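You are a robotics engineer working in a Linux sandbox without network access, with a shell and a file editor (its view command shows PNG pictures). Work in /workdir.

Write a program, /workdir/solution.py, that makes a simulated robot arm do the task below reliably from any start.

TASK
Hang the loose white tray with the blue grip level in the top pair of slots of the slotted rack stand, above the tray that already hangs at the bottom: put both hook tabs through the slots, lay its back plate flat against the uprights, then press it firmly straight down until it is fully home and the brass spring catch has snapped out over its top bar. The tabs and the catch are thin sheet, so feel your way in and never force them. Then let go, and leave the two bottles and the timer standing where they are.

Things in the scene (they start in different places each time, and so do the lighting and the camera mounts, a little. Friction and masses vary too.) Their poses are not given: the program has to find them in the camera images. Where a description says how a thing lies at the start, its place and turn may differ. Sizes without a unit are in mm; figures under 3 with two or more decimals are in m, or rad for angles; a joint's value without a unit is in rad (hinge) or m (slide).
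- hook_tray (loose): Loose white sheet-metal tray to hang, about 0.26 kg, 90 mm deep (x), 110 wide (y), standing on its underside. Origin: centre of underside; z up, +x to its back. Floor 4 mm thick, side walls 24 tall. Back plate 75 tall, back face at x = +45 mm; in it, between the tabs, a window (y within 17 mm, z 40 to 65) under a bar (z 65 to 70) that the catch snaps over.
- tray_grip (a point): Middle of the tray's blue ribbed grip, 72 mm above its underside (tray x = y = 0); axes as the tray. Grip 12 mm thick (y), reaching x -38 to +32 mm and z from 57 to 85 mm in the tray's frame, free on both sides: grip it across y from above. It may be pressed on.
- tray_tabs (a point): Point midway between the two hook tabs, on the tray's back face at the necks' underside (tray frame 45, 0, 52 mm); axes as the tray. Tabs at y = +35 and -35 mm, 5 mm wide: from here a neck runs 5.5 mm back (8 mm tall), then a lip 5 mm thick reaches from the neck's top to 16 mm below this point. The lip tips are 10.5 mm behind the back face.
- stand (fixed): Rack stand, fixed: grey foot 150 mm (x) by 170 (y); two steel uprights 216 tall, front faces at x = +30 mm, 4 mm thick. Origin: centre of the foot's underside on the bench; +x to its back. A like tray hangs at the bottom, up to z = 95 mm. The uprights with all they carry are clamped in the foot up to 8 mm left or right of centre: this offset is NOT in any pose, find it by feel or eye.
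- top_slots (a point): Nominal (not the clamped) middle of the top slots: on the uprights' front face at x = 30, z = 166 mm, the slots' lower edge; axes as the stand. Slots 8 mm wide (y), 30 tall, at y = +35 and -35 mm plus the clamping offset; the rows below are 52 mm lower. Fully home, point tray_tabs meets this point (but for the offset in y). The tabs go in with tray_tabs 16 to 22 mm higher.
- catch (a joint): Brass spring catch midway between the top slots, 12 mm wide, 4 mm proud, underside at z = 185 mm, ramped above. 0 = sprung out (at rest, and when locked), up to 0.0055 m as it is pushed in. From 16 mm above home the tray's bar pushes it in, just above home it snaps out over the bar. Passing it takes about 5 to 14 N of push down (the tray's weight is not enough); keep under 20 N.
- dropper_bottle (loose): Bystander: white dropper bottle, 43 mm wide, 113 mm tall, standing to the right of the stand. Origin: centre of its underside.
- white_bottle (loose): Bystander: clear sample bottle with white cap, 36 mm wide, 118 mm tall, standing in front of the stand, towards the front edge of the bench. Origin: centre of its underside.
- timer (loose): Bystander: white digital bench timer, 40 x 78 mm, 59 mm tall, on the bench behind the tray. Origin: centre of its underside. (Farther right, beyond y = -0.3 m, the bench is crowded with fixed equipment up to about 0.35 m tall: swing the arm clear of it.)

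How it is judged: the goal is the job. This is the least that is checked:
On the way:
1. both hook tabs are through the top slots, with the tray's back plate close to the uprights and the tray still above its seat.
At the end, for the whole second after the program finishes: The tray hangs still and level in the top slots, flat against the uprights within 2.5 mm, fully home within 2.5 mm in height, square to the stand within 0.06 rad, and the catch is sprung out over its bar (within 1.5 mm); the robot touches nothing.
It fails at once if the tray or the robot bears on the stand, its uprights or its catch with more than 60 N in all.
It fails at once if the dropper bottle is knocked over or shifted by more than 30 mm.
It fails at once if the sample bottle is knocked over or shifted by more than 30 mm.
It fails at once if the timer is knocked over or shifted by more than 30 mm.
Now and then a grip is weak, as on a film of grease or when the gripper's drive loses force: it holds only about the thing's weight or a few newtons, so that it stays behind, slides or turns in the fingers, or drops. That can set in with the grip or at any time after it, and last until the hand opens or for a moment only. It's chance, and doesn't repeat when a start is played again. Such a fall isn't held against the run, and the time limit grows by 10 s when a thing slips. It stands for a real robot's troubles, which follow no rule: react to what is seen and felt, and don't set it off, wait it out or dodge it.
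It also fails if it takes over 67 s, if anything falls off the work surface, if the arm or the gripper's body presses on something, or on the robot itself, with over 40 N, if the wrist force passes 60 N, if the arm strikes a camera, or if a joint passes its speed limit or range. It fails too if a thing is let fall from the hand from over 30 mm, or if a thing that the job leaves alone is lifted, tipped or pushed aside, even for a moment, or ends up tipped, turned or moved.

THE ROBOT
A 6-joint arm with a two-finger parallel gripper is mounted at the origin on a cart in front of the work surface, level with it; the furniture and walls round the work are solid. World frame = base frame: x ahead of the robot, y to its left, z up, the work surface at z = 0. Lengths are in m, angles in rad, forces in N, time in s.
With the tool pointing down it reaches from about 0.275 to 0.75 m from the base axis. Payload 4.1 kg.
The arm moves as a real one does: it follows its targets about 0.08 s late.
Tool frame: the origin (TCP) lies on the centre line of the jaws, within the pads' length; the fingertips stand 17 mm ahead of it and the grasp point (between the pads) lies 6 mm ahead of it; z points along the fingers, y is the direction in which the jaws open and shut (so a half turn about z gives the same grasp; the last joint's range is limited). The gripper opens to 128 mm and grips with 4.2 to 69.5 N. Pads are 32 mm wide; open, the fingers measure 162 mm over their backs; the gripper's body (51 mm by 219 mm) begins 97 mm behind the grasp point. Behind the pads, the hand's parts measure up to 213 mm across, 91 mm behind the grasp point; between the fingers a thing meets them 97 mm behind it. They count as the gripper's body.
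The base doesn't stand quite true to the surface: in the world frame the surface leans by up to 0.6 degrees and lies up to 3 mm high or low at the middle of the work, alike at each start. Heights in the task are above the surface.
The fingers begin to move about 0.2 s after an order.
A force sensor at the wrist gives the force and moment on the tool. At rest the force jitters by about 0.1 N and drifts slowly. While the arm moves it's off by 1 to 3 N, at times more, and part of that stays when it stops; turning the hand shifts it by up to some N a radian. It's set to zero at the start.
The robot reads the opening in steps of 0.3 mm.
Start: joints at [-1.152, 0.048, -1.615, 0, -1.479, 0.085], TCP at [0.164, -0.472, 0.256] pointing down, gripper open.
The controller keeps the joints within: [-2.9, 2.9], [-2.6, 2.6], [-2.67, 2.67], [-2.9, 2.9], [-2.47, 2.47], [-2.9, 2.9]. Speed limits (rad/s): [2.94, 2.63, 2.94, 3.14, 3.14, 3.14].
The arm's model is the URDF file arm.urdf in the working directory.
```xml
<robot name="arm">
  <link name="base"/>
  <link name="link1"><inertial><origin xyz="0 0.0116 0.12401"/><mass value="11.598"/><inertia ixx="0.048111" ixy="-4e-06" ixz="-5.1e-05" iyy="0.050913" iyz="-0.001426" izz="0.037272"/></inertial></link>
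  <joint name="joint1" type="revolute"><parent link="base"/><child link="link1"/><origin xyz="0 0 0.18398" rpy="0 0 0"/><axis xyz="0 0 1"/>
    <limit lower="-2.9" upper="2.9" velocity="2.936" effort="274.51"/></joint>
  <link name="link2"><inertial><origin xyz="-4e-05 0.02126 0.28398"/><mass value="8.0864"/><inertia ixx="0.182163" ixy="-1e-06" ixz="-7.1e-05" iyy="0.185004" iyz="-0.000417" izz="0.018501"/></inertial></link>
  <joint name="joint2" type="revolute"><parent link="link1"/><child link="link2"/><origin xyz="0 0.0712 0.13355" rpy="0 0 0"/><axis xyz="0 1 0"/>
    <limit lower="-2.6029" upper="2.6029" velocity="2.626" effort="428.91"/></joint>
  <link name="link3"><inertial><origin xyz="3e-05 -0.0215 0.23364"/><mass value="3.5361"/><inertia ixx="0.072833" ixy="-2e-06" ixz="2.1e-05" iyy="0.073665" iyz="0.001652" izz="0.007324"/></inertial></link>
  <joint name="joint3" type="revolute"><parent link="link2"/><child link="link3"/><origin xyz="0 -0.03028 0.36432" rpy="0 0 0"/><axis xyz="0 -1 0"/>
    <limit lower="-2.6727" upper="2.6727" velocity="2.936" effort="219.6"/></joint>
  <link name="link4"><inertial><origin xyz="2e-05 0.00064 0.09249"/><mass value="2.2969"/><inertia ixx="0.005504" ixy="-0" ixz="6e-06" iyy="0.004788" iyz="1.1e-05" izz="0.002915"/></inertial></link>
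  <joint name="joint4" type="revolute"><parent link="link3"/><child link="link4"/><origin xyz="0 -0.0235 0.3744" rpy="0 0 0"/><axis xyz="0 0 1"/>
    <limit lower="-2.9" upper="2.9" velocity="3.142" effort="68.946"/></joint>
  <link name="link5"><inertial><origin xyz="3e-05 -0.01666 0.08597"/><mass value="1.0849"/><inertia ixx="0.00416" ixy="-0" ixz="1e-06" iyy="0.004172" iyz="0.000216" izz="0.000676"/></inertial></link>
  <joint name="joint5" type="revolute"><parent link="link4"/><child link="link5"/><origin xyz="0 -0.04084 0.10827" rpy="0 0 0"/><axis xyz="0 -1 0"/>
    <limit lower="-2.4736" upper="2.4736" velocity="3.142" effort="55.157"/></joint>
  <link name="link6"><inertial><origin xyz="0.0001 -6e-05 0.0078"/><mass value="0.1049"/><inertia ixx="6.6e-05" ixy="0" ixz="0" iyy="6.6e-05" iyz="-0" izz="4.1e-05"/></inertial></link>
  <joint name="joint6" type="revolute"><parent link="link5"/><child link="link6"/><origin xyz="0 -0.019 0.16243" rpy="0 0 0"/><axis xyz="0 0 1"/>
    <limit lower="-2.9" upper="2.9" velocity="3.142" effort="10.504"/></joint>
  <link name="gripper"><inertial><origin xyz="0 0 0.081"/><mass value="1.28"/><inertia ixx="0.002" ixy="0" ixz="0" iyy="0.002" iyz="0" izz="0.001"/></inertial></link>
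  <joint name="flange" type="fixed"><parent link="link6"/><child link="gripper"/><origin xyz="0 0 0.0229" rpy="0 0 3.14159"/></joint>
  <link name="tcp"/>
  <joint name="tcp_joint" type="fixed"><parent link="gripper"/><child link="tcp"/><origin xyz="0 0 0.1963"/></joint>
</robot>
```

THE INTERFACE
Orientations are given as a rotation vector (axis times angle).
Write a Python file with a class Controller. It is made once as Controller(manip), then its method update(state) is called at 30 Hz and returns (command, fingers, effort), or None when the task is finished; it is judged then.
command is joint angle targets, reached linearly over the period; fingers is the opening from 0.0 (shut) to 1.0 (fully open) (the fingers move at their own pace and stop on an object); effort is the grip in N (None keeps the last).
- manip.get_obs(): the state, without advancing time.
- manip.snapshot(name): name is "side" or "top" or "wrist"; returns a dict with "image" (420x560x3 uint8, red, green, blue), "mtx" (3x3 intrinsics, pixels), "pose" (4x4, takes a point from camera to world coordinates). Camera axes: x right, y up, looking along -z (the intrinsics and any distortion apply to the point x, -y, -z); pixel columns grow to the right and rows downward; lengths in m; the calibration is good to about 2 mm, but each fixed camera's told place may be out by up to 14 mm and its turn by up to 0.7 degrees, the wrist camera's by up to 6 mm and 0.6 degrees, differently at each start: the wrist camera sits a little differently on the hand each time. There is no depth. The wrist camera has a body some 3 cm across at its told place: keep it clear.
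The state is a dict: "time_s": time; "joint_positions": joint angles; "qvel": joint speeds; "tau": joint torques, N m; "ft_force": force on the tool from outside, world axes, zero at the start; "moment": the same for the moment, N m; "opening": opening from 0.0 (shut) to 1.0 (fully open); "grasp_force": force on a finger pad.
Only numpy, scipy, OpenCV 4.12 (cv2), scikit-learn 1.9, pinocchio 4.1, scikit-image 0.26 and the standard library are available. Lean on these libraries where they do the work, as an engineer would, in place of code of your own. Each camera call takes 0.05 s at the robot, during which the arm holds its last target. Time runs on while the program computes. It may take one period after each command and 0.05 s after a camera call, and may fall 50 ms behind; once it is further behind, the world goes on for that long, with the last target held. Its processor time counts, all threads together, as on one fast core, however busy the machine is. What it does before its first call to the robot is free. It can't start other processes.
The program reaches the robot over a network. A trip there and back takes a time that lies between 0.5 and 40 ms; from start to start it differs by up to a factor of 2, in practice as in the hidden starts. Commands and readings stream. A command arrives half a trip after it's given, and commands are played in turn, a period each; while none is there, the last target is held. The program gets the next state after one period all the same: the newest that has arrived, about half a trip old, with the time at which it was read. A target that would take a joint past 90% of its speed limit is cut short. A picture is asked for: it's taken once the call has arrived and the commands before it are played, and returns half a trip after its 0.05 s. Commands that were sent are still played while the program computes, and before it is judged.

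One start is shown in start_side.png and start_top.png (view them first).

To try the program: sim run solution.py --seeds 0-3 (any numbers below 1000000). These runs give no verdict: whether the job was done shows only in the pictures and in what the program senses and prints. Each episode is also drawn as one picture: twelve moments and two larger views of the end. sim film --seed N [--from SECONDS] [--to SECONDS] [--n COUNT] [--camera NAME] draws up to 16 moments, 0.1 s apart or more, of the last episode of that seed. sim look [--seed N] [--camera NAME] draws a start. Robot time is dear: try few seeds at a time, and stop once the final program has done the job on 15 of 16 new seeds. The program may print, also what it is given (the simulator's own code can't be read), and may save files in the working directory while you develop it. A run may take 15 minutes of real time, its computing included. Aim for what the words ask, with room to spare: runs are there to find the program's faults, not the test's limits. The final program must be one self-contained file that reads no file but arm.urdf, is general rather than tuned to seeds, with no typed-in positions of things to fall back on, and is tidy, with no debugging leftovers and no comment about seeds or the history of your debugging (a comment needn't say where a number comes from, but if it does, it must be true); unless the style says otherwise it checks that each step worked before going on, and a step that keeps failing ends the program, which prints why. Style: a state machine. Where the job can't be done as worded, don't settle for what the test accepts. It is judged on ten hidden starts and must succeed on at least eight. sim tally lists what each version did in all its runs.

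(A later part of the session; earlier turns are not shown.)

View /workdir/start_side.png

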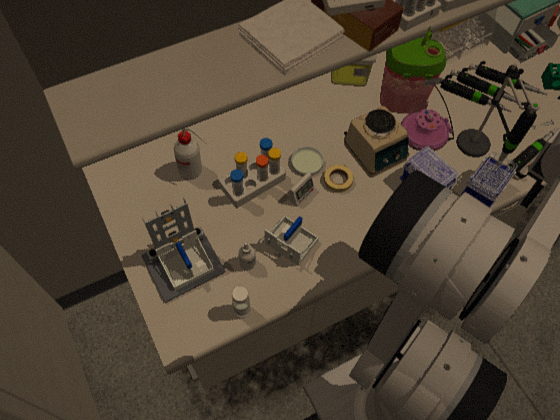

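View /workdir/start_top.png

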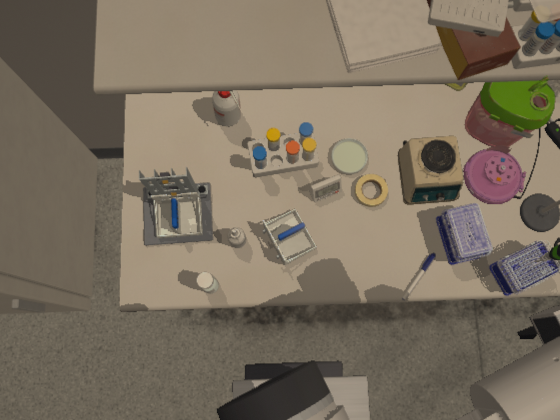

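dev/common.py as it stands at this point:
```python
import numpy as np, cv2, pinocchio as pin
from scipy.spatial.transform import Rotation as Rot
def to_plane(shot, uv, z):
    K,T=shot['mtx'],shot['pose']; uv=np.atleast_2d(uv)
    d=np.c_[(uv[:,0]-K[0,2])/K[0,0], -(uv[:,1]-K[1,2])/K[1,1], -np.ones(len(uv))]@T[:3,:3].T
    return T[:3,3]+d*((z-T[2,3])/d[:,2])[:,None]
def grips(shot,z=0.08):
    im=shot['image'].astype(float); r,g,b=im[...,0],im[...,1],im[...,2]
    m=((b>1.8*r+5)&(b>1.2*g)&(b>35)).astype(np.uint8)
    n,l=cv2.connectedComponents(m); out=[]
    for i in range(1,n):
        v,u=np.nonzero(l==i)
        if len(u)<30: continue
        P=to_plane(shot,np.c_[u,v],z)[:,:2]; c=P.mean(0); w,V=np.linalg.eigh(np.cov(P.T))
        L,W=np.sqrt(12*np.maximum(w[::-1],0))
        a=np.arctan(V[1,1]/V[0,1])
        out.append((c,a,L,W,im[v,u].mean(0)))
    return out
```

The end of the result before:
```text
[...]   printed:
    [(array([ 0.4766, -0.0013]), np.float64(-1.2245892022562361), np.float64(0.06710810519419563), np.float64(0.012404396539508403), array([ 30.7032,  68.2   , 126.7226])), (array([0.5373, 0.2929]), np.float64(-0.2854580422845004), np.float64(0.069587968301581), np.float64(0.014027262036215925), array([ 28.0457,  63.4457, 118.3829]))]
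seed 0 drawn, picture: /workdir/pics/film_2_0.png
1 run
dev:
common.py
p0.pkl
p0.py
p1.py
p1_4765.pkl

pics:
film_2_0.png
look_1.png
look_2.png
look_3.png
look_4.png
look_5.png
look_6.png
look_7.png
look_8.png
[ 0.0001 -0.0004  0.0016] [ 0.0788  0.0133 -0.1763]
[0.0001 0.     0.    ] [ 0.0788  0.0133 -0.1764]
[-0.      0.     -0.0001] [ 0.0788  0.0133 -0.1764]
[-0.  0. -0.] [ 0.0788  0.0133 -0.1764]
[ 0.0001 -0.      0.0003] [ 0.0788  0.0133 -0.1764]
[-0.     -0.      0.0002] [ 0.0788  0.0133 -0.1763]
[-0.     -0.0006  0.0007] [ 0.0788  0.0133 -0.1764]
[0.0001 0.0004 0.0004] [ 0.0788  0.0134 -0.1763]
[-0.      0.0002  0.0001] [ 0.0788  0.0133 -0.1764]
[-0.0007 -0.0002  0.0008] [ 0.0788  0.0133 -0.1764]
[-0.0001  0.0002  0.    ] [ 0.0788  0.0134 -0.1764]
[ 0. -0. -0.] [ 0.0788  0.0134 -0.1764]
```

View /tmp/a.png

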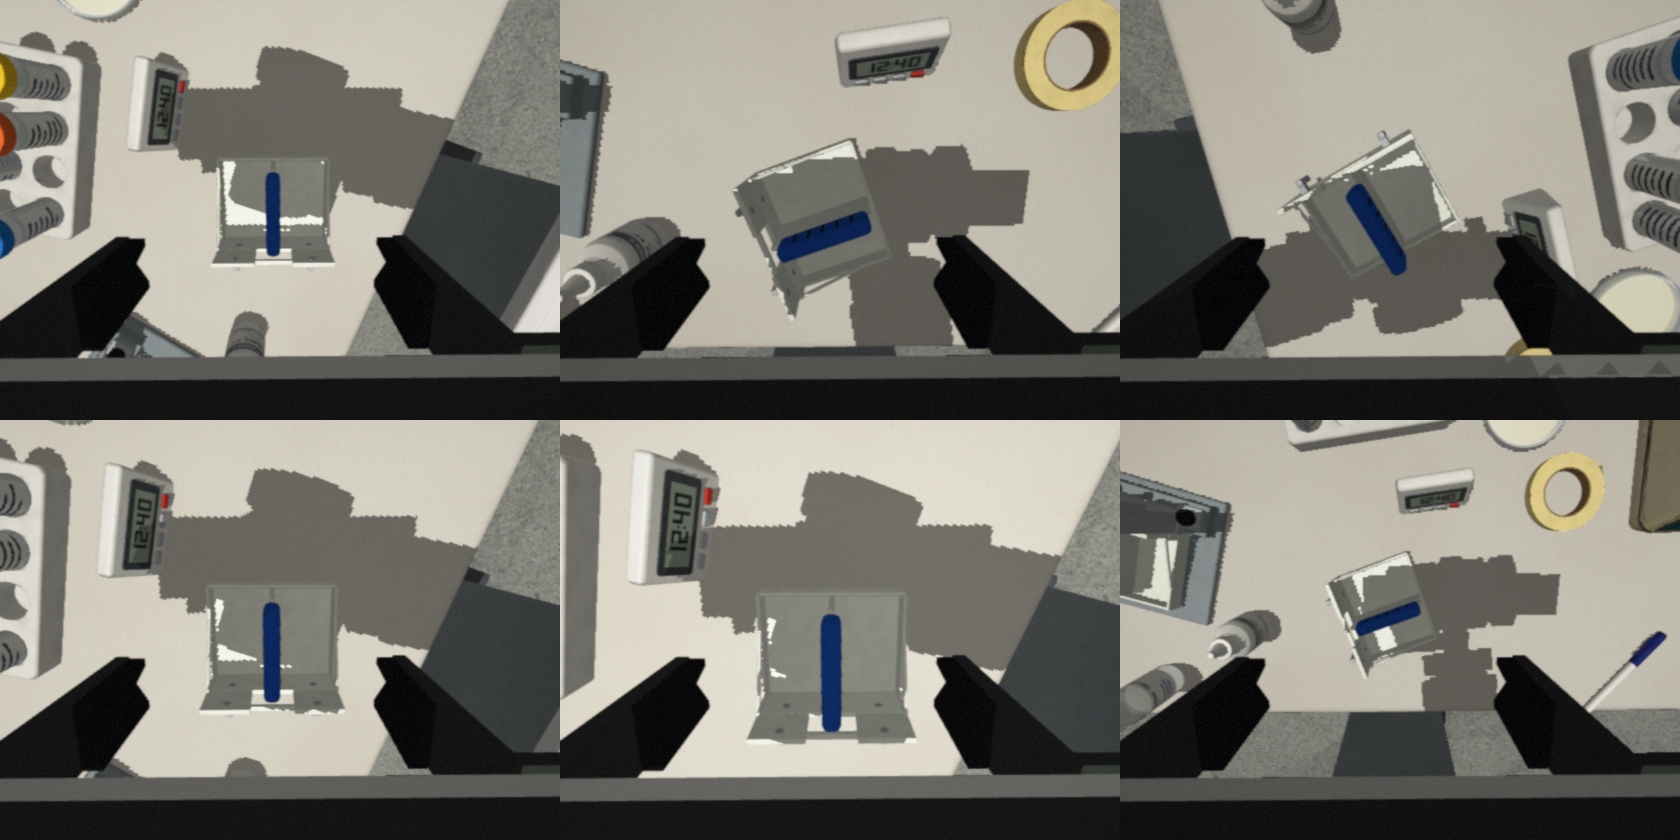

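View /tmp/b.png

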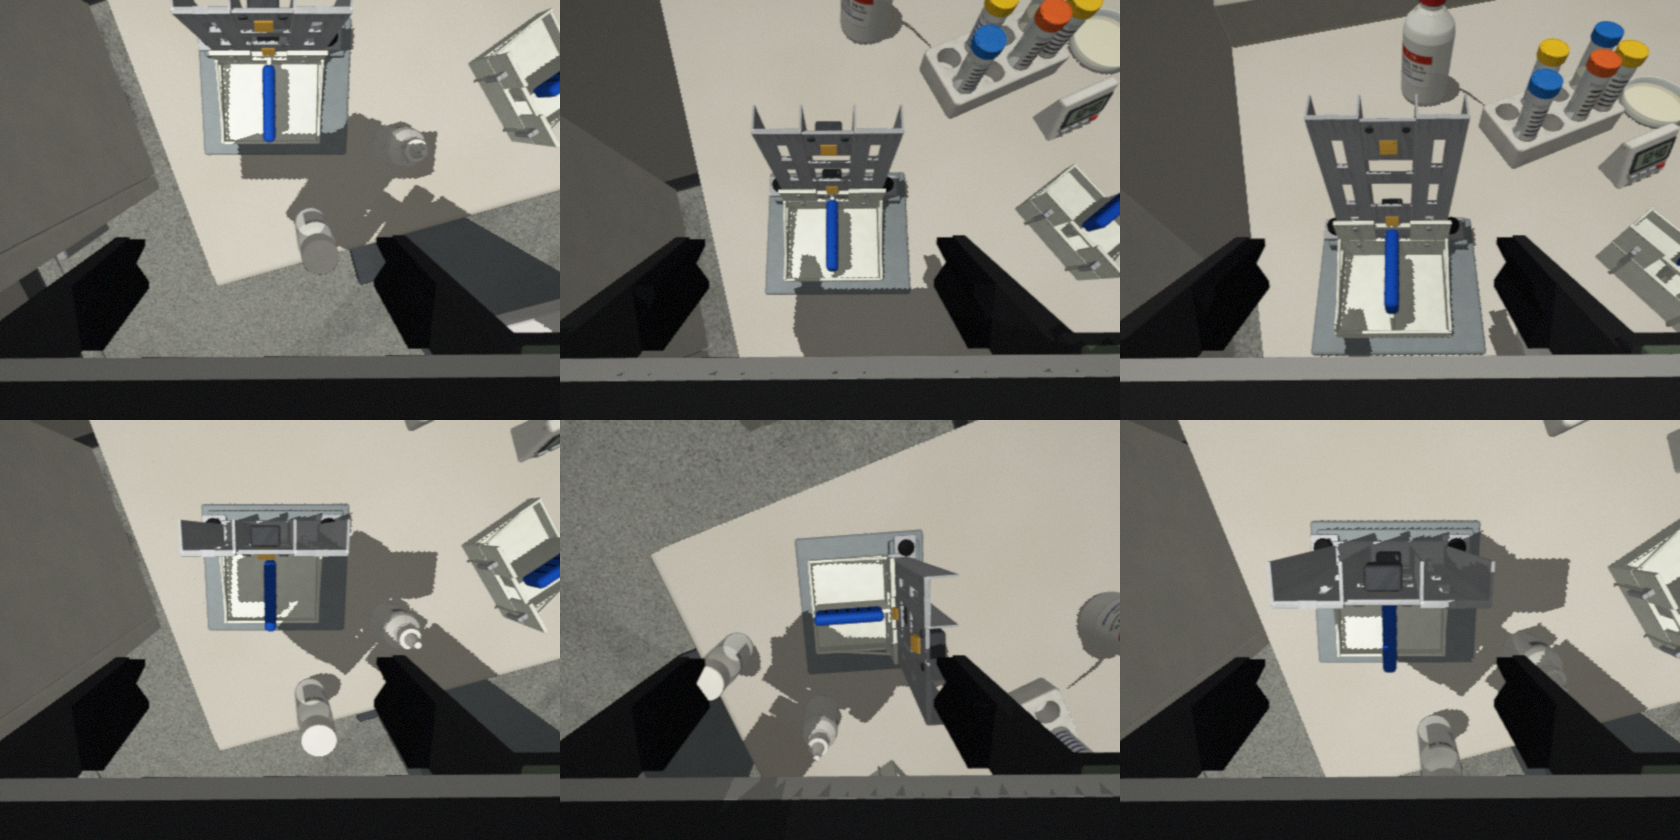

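```bash
cd /workdir; python - <<'E'
import pickle,glob,cv2,numpy as np
sh,log=pickle.load(open(glob.glob('dev/p1_*.pkl')[0],'rb'))
I=[s['image'][...,::-1] for s in sh[2:]]
def z(i,x,y,w=220,h=220,f=4): return cv2.resize(I[i][y:y+h,x:x+w],None,fx=f,fy=f,interpolation=cv2.INTER_CUBIC)
cv2.imwrite('/tmp/a.png',np.vstack([np.hstack([z(8,160,80),z(11,150,80)]),np.hstack([z(1,150,120),z(2,140,100)])]))
E
for s in 6 7 8 9 10 11 12 13 14 15 16 17 18 19 20 21 22 23 24 25; do sim look --seed $s --camera top; done >/dev/null
python -c "
import cv2,numpy as np
ims=[cv2.imread(f'pics/look_{i}.png') for i in range(9,29)]
c=[cv2.resize(i[110:330,110:430],None,fx=1.4,fy=1.4,interpolation=cv2.INTER_CUBIC) for i in ims]
cv2.imwrite('/tmp/b.png',np.vstack([np.hstack(c[i:i+4]) for i in range(0,20,4)]))
"; ls pics
```

View /tmp/a.png

View /tmp/b.png

```text
film_2_0.png
look_1.png
look_10.png
look_11.png
look_12.png
look_13.png
look_14.png
look_15.png
look_16.png
look_17.png
look_18.png
look_19.png
look_2.png
look_20.png
look_21.png
look_22.png
look_23.png
look_24.png
look_25.png
look_26.png
look_27.png
look_28.png
look_3.png
look_4.png
look_5.png
look_6.png
look_7.png
look_8.png
look_9.png
```

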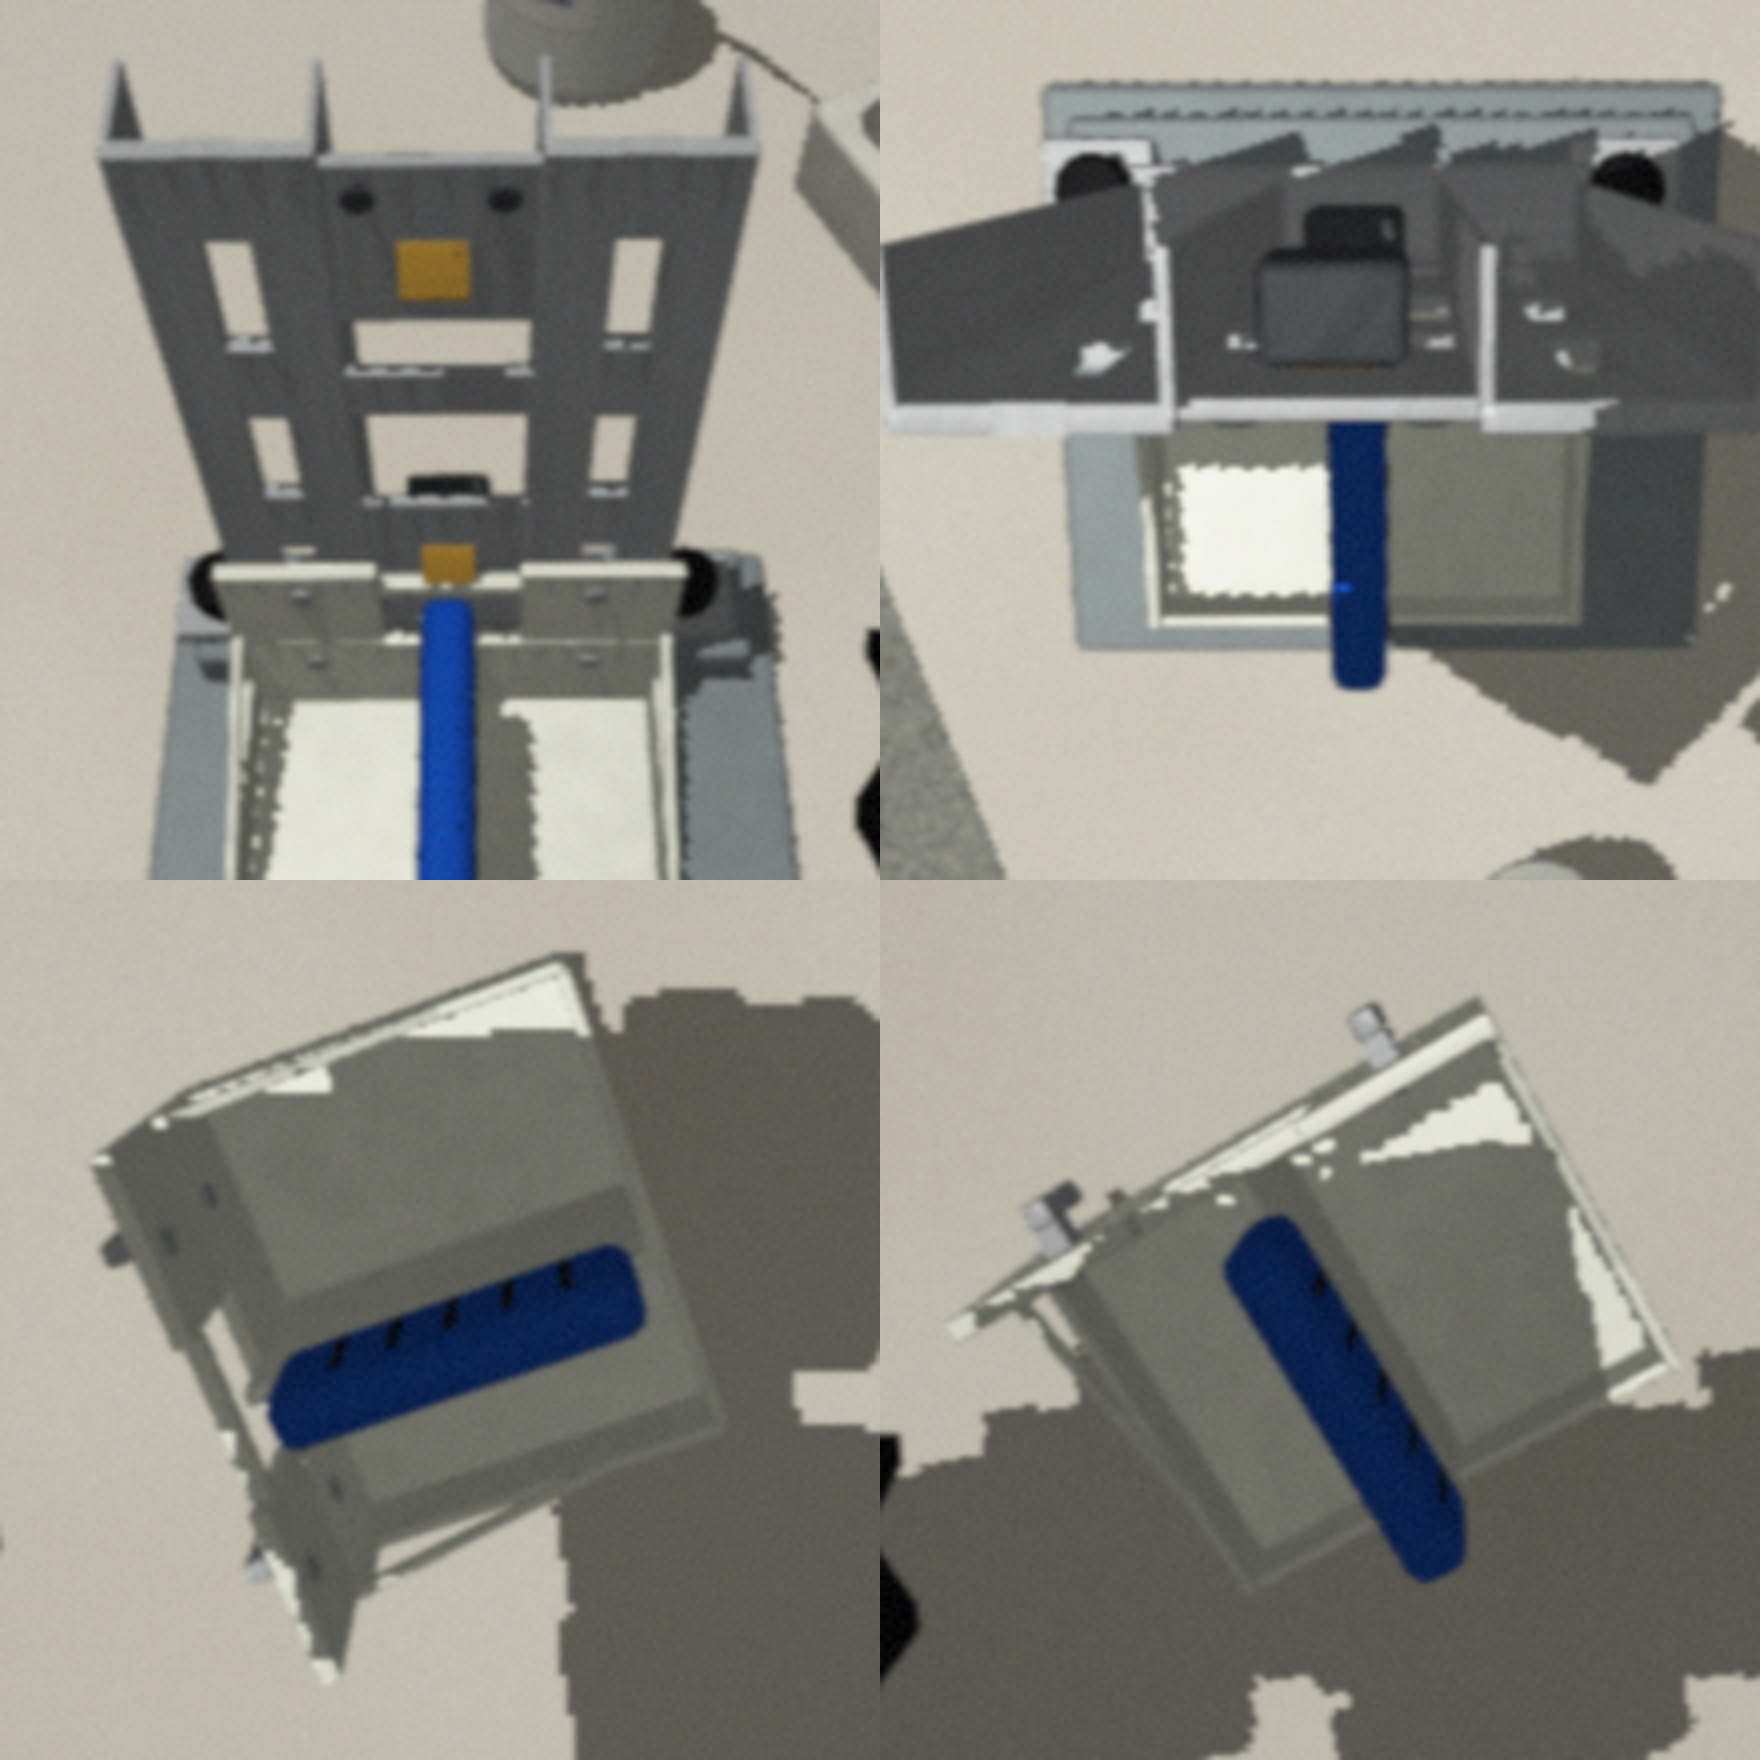

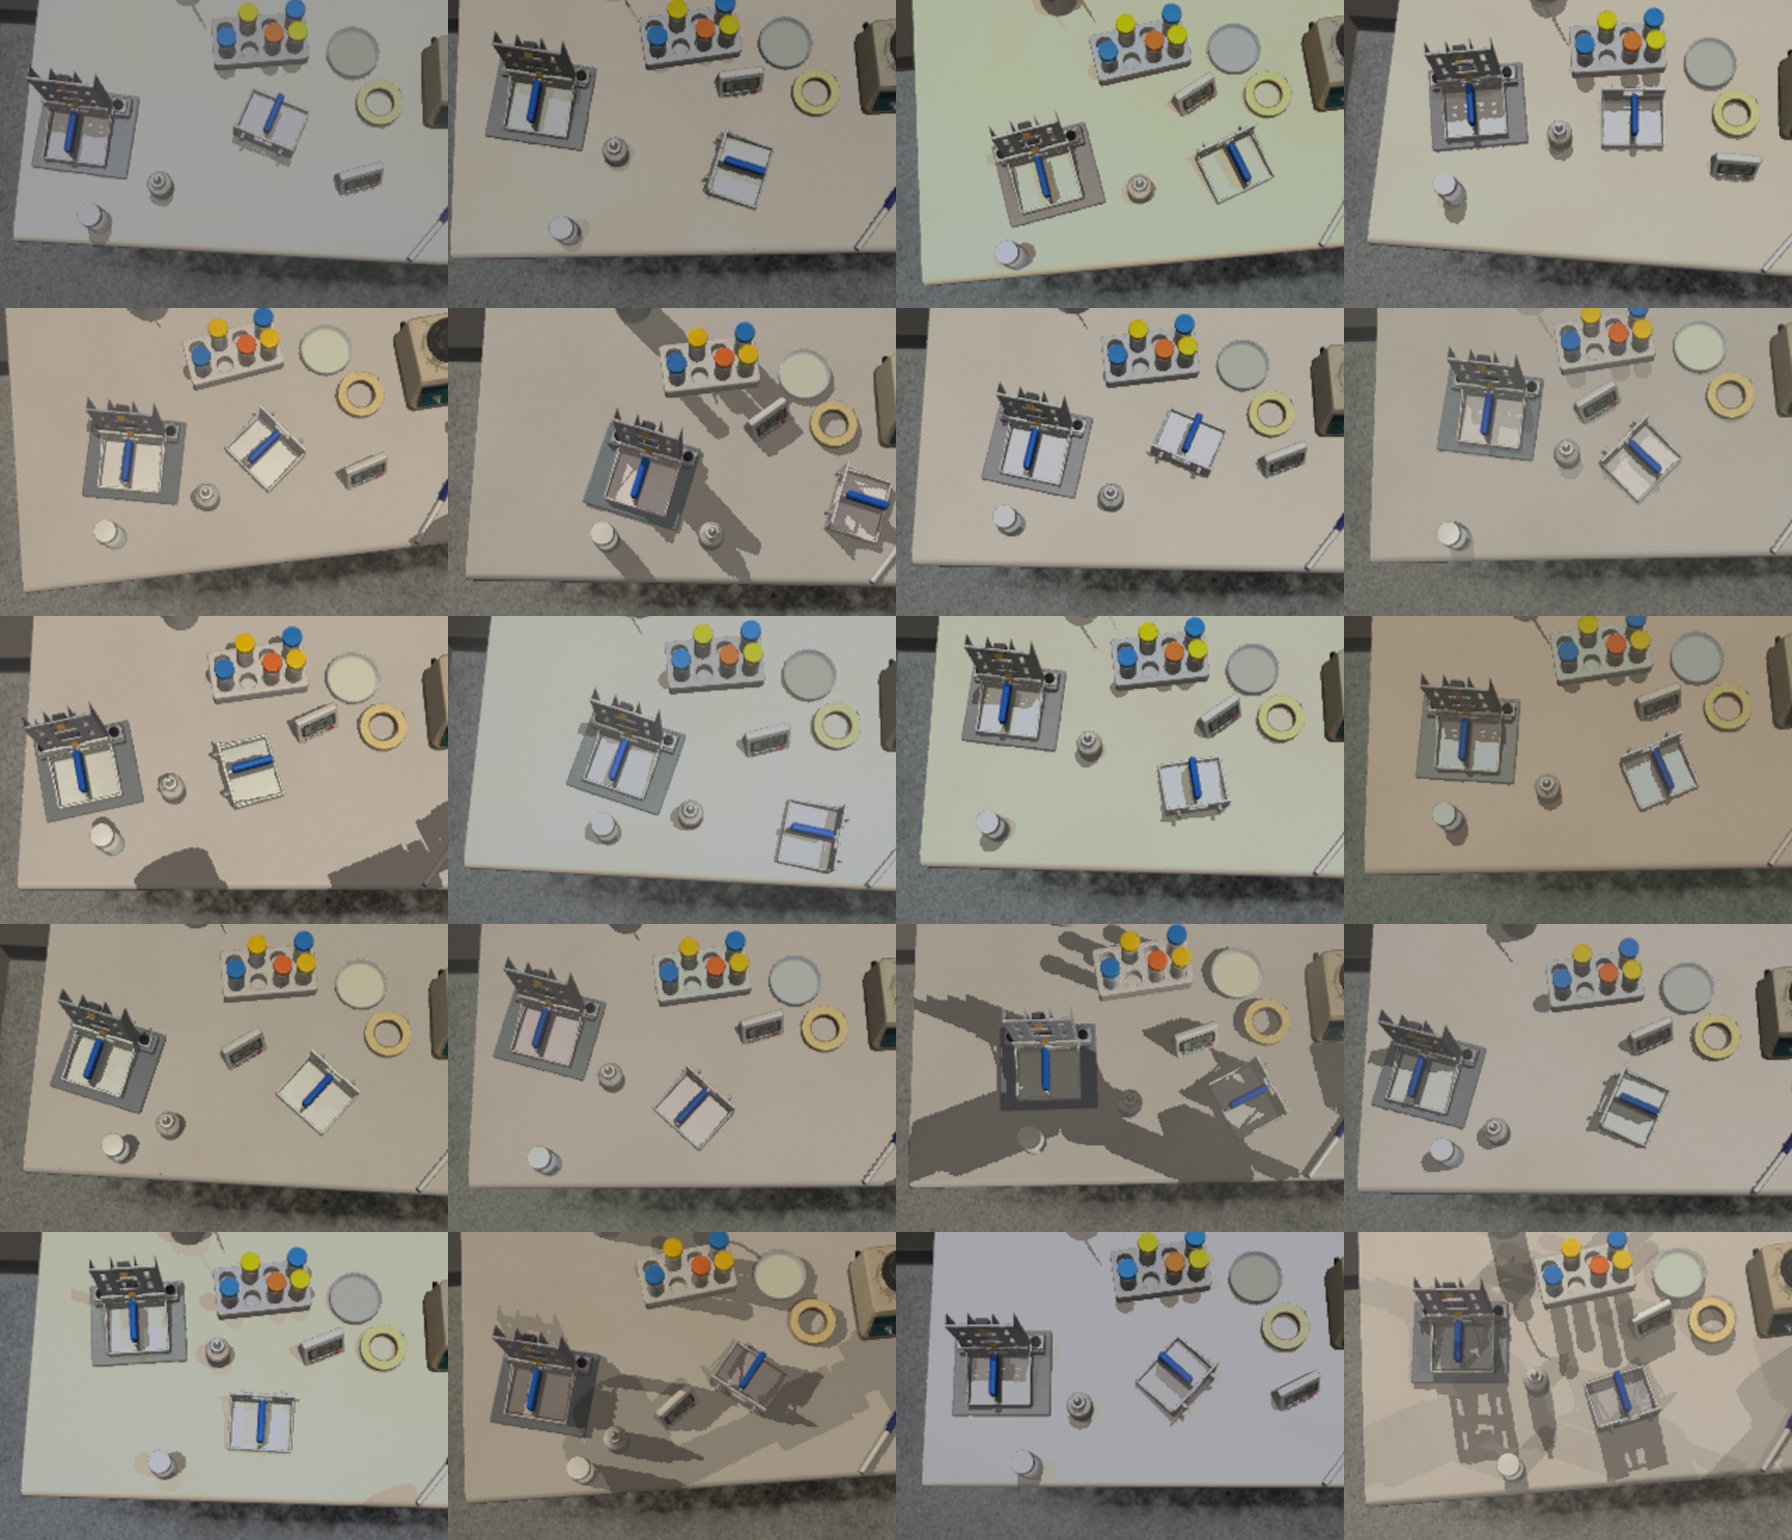

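```bash
cd /workdir; cat > dev/vis.py <<'E'
import itertools
import cv2
import numpy as np
import pinocchio as pin
from scipy.ndimage import map_coordinates
from scipy.optimize import least_squares
from scipy.spatial.transform import Rotation

MM = 1e-3

def frame(xyz=(0, 0, 0), yaw=0.0, pitch=0.0, roll=0.0):
    T = np.eye(4)
    T[:3, :3] = Rotation.from_euler("ZYX", [yaw, pitch, roll]).as_matrix()
    T[:3, 3] = xyz
    return T

def nudge(d):
    T = np.eye(4)
    T[:3, :3] = pin.exp3(np.asarray(d[3:], float))
    T[:3, 3] = d[:3]
    return T

def apply(T, points):
    return points @ T[:3, :3].T + T[:3, 3]

inv = np.linalg.inv

class Part:
    def __init__(self, x, y, z, colour="grey", radius=0.0):
        self.box = np.sort(np.array([x, y, z], float)) * MM
        self.colour = colour
        r = radius * MM
        corners = np.array(list(itertools.product(*(self.box + [r, -r]))))
        if radius:
            ball = np.array([d for d in itertools.product(range(-2, 3), repeat=3) if any(d)], float)
            ball /= np.linalg.norm(ball, axis=1)[:, None]
            side = np.sign(corners - corners.mean(0))
            corners = np.vstack([c + r * ball[(ball * s >= 0).all(1)] for c, s in zip(corners, side)])
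        self.vertices = corners

def tray_parts(dx=0, dz=0, r=5):
    def part(x, y, z, *a):
        return Part(np.add(x, dx), y, np.add(z, dz), *a)
    parts = [part((-38, 32), (-6, 6), (57, 85), "blue", r),
             part((-45, 45), (-55, 55), (0, 4)),
             part((-45, -42), (-55, 55), (4, 24)),
             part((41, 45), (-17, 17), (4, 40)),
             part((41, 45), (-17, 17), (65, 70))]
    for s in (-1, 1):
        parts += [part((41, 45), (17 * s, 55 * s), (4, 75)),
                  part((-42, 41), (52 * s, 55 * s), (4, 24)),
                  part((45, 50.5), (32.5 * s, 37.5 * s), (52, 60)),
                  part((50.5, 55.5), (32.5 * s, 37.5 * s), (36, 60))]
    return parts

def stand_parts():
    parts = tray_parts(-15, 10)
    parts += [Part((26, 32), (-6, 6), (185, 196), "brass"),
              Part((32, 35), (-18, 18), (175, 216)),
              Part((-75, 75), (-77, 77), (0, 8), None)]
    for s in (-1, 1):
        parts += [Part((30, 34), (18 * s, 31 * s), (8, 216)),
                  Part((30, 34), (39 * s, 52 * s), (8, 216)),
                  Part((34, 58), (50 * s, 52 * s), (8, 216)),
                  Part((34, 58), (18 * s, 20 * s), (8, 216))]
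        parts += [Part((30, 34), (31 * s, 39 * s), z) for z in ((92, 114), (144, 166), (196, 216))]
    return parts

def first_hit(boxes, eye, points):
    """Where the rays from eye through points first meet a box, as a share of the way to the point."""
    d = points - eye
    d[np.abs(d) < 1e-9] = 1e-9
    t = (boxes - eye[:, None])[None] / d[:, None, :, None]
    near, far = t.min(3).max(2), t.max(3).min(2)
    return np.where((near < far) & (far > 0), near, np.inf)

class View:
    def __init__(self, shot, tool):
        self.K, self.told, self.tool = shot["mtx"], shot["pose"], tool
        self.rgb = rgb = shot["image"].astype(np.float32)
        r, g, b = cv2.split(rgb)
        self.channels = {"grey": (r + g + b) / 3, "blue": b - r, "brass": r - b}
        self.hand = cv2.dilate(((rgb.max(2) < 22)).astype(np.uint8), np.ones((7, 7)))
        self.hand[345:] = 1
    def project(self, p):
        return np.c_[self.K[0, 2] - self.K[0, 0] * p[:, 0] / p[:, 2], self.K[1, 2] + self.K[1, 1] * p[:, 1] / p[:, 2]]

def outline(parts, view, T, spacing=4.0):
    """T: body to camera"""
    eye = inv(T)[:3, 3]
    P, N, C, I = [], [], [], []
    for i, part in enumerate(parts):
        if part.colour is None: continue
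        uv = view.project(apply(T, part.vertices))
        ring = cv2.convexHull(uv.astype(np.float32), returnPoints=False)[:, 0]
        ring = np.r_[ring, ring[0]]
        seg = np.diff(uv[ring], axis=0)
        length = np.linalg.norm(seg, axis=1) + 1e-9
        ends = np.r_[0, np.cumsum(length)]
        s = np.arange(0.5, ends[-1], spacing if part.colour == "grey" else spacing / 2)
        k = np.searchsorted(ends, s) - 1
        u = (s - ends[k]) / length[k]
        if len(part.vertices) == 8:
            ok = np.minimum(u, 1 - u) * length[k] > 1.5
            k, u = k[ok], u[ok]
        a, b = part.vertices[ring[k]], part.vertices[ring[k + 1]]
        P.append(a + u[:, None] * (b - a))
        N.append(np.c_[seg[k, 1], -seg[k, 0]] / length[k, None])
        C += [part.colour] * len(k); I += [i] * len(k)
    P, N, C, I = np.vstack(P), np.vstack(N), np.array(C), np.array(I)
    boxes = np.array([p.box for p in parts])
    depth = -apply(T, P)[:, 2:]
    out = np.c_[N[:, 0], -N[:, 1], np.zeros(len(N))] @ T[:3, :3] * depth / view.K[0, 0]
    hit = first_hit(boxes, eye, P + 1.0 * out)
    hit[np.arange(len(P)), I] = np.inf
    gap = (hit.min(1) - 1) * depth[:, 0]
    keep = gap > np.where(C == "grey", 6 * MM, -2*MM)
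    hit = first_hit(boxes, eye, P - 1.0 * out)
    hit[np.arange(len(P)), I] = np.inf
    keep &= (hit.min(1) - 1) * depth[:, 0] > -3 * MM
    uv = view.project(apply(T, P))
    keep &= (uv > 6).all(1) & (uv < np.array(view.hand.shape[::-1]) - 7).all(1)
    keep[keep] = view.hand[uv[keep, 1].astype(int), uv[keep, 0].astype(int)] == 0
    return P[keep], uv[keep], N[keep], C[keep], I[keep]

def find_edges(view, uv, N, C, reach):
    s = np.arange(-reach - 1, reach + 1.01, 0.5)
    T = N[:, ::-1] * [1, -1]
    xy = uv[:, None, None] + s[None, :, None, None] * N[:, None, None] + np.array([-1, 0, 1])[None, None, :, None] * T[:, None, None]
    prof = np.zeros(xy.shape[:2])
    for name, ch in view.channels.items():
        m = C == name
        if m.any():
            prof[m] = map_coordinates(ch, [xy[m, ..., 1], xy[m, ..., 0]], order=1, mode="nearest").mean(2)
    g = prof[:, :-2] - prof[:, 2:]
    g = np.where((C == "grey")[:, None], np.abs(g), g)
    l, c, r = g[:, :-2], g[:, 1:-1], g[:, 2:]
    s = s[2:-2]
    peak = (c >= l) & (c > r) & (c > np.where(C == "grey", 4, 7)[:, None])
    score = np.where(peak, np.sqrt(np.maximum(c, 0)) * np.exp(-0.5 * (s / (0.7 * reach)) ** 2), 0)
    k = score.argmax(1); i = np.arange(len(k))
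    l, c, r = l[i, k], c[i, k], r[i, k]
    off = s[k] + 0.25 * (l - r) / np.minimum(l - 2 * c + r, -1e-6)
    return score[i, k] > 0, off

class Scene:
    def __init__(self):
        self.bodies = {}
        self.prior = {"mount": (np.eye(4), np.array([4 * MM] * 3 + [0.007] * 3))}
        self.pose = {"mount": np.eye(4)}
        self.sights = []
    def add(self, name, parts, pose, sigma):
        self.bodies[name] = parts; self.pose[name] = pose; self.prior[name] = (pose, np.array(sigma))
    def to_camera(self, view, name, pose=None):
        pose = pose or self.pose
        return inv(view.told @ pose["mount"]) @ pose[name]
    def measure(self, view, name, reach, colours=None):
        P, uv, N, C, I = outline(self.bodies[name], view, self.to_camera(view, name))
        ok, off = find_edges(view, uv, N, C, reach)
        if colours: ok &= np.isin(C, colours)
        return view, name, P[ok], N[ok], (uv + off[:, None] * N)[ok], I[ok]
    def solve(self, obs, scale):
        names = list(self.pose)
        def poses(x):
            return {n: self.pose[n] @ nudge(x[6 * i:6 * i + 6]) for i, n in enumerate(names)}
        def edge(pose):
            return [((v.project(apply(self.to_camera(v, n, pose), P)) - uv) * N).sum(1) for v, n, P, N, uv, I in obs]
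        def residual(x):
            pose = poses(x)
            e = np.concatenate(edge(pose))
            r = [np.sign(e) * scale * np.sqrt(np.log1p((e / scale) ** 2)) / 1.0]
            for n, (T, sigma) in self.prior.items():
                D = inv(T) @ pose[n]
                r.append(np.r_[D[:3, 3], pin.log3(D[:3, :3])] / sigma)
            return np.concatenate(r)
        sol = least_squares(residual, np.zeros(6 * len(names)), method="lm", x_scale="jac", max_nfev=100, ftol=1e-4)
        self.pose = poses(sol.x)
        return edge(self.pose)
E
cat > dev/t1.py <<'E'
import sys,pickle,time; sys.path.insert(0,'dev')
from vis import *
np.set_printoptions(precision=4,suppress=True)
sh,log=pickle.load(open('dev/p1_4765.pkl','rb'))
V=[View(s,s['tcp']) for s in sh[2:]]
from common import grips
for v,s in zip(V,sh[2:]): print([(g[0],round(g[1],2)) for g in grips(s,0.085) if .05<g[2]<.1])
S=Scene()
sig=[.02,.02,.004,.008,.008,.1]
g=[g for g in grips(sh[5],.08) if .05<g[2]<.1][0]; a=g[1]+np.pi
S.add('tray',tray_parts(),frame([*g[0],0],a)@frame([.003,0,0]),sig)
g=[g for g in grips(sh[9],.09) if .05<g[2]<.1 and g[0][1]>.2][0]; a=g[1]
S.add('stand',stand_parts(),frame([*g[0],0],a)@frame([.018,0,0]),sig)
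sights=[(v,'tray') for v in V[:6]]+[(v,'stand') for v in V[6:]]
for reach,col in [(12,['blue','brass']),(8,['blue','brass']),(4,['blue','brass']),(4,None),(3,None),(2,None),(2,None)]:
    t=time.time();obs=[S.measure(v,n,reach,col) for v,n in sights];t1=time.time()
    e=S.solve(obs,reach/5); print(reach,t1-t,time.time()-t1,[round(float(np.median(abs(x))),2) for x in e])
for n,T in S.pose.items(): print(n,T[:3,3],Rotation.from_matrix(T[:3,:3]).as_euler('ZYX'))
def draw(v,n,f=4,w=220):
    P,uv,N,C,I=outline(S.bodies[n],v,S.to_camera(v,n),2)
    c=((uv.min(0)+uv.max(0))/2-w/2).astype(int); c=np.clip(c,0,[560-w,420-w])
    im=cv2.resize(v.rgb[c[1]:c[1]+w,c[0]:c[0]+w,::-1].astype(np.uint8),None,fx=f,fy=f,interpolation=cv2.INTER_CUBIC)
    for p in (uv-c+.5)*f-.5: cv2.circle(im,tuple(np.round(p).astype(int)),1,(0,0,255),-1)
    return im
cv2.imwrite('/tmp/a.png',np.vstack([np.hstack([draw(*sights[i]) for i in r]) for r in ((8,11),(1,10))]))
E
python dev/t1.py
```

View /tmp/a.png

```text
[(array([ 0.47  , -0.0006]), np.float64(-1.22))]
[(array([ 0.471 , -0.0024]), np.float64(-1.21))]
[(array([ 0.473 , -0.0009]), np.float64(-1.24))]
[(array([ 0.4697, -0.0015]), np.float64(-1.23))]
[(array([ 0.4694, -0.0022]), np.float64(-1.23))]
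[(array([ 0.4704, -0.0011]), np.float64(-1.22))]
[(array([0.5246, 0.2944]), np.float64(-0.29))]
[(array([0.5226, 0.2933]), np.float64(-0.27))]
[(array([ 0.7593, -0.0713]), np.float64(-0.84)), (array([0.52  , 0.2929]), np.float64(-0.27))]
[(array([0.5243, 0.2942]), np.float64(-0.28))]
[(array([0.5263, 0.291 ]), np.float64(-0.28))]
[(array([0.5176, 0.2954]), np.float64(-0.29))]
12 0.1901407241821289 0.038436174392700195 [0.24, 0.12, 0.15, 0.19, 0.14, 0.12, 0.43, 0.52, 0.44, 0.45, 0.28, 0.56]
8 0.17290353775024414 0.030748844146728516 [0.36, 0.08, 0.12, 0.36, 0.31, 0.15, 0.44, 0.57, 0.5, 0.54, 0.22, 0.58]
4 0.16433262825012207 0.03232264518737793 [0.3, 0.07, 0.13, 0.34, 0.22, 0.16, 0.38, 0.51, 0.54, 0.5, 0.23, 0.53]
4 0.16943669319152832 0.09127283096313477 [0.4, 0.28, 0.38, 0.45, 0.4, 0.31, 0.49, 0.69, 0.77, 0.77, 0.37, 0.92]
3 0.16333365440368652 0.06741881370544434 [0.46, 0.21, 0.3, 0.43, 0.41, 0.27, 0.46, 0.67, 0.75, 0.68, 0.43, 0.82]
2 0.16993045806884766 0.06235790252685547 [0.45, 0.19, 0.3, 0.4, 0.3, 0.22, 0.43, 0.61, 0.72, 0.6, 0.36, 0.8]
2 0.16452908515930176 0.0729069709777832 [0.45, 0.2, 0.31, 0.4, 0.31, 0.23, 0.42, 0.63, 0.7, 0.59, 0.38, 0.78]
mount [-0.0029  0.0044 -0.0014] [-0.0151 -0.0063 -0.0016]
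tray [ 0.4706  0.0022 -0.0008] [ 1.9035  0.0075 -0.0045]
stand [ 0.5449  0.2879 -0.003 ] [-0.2986 -0.0059 -0.    ]
```

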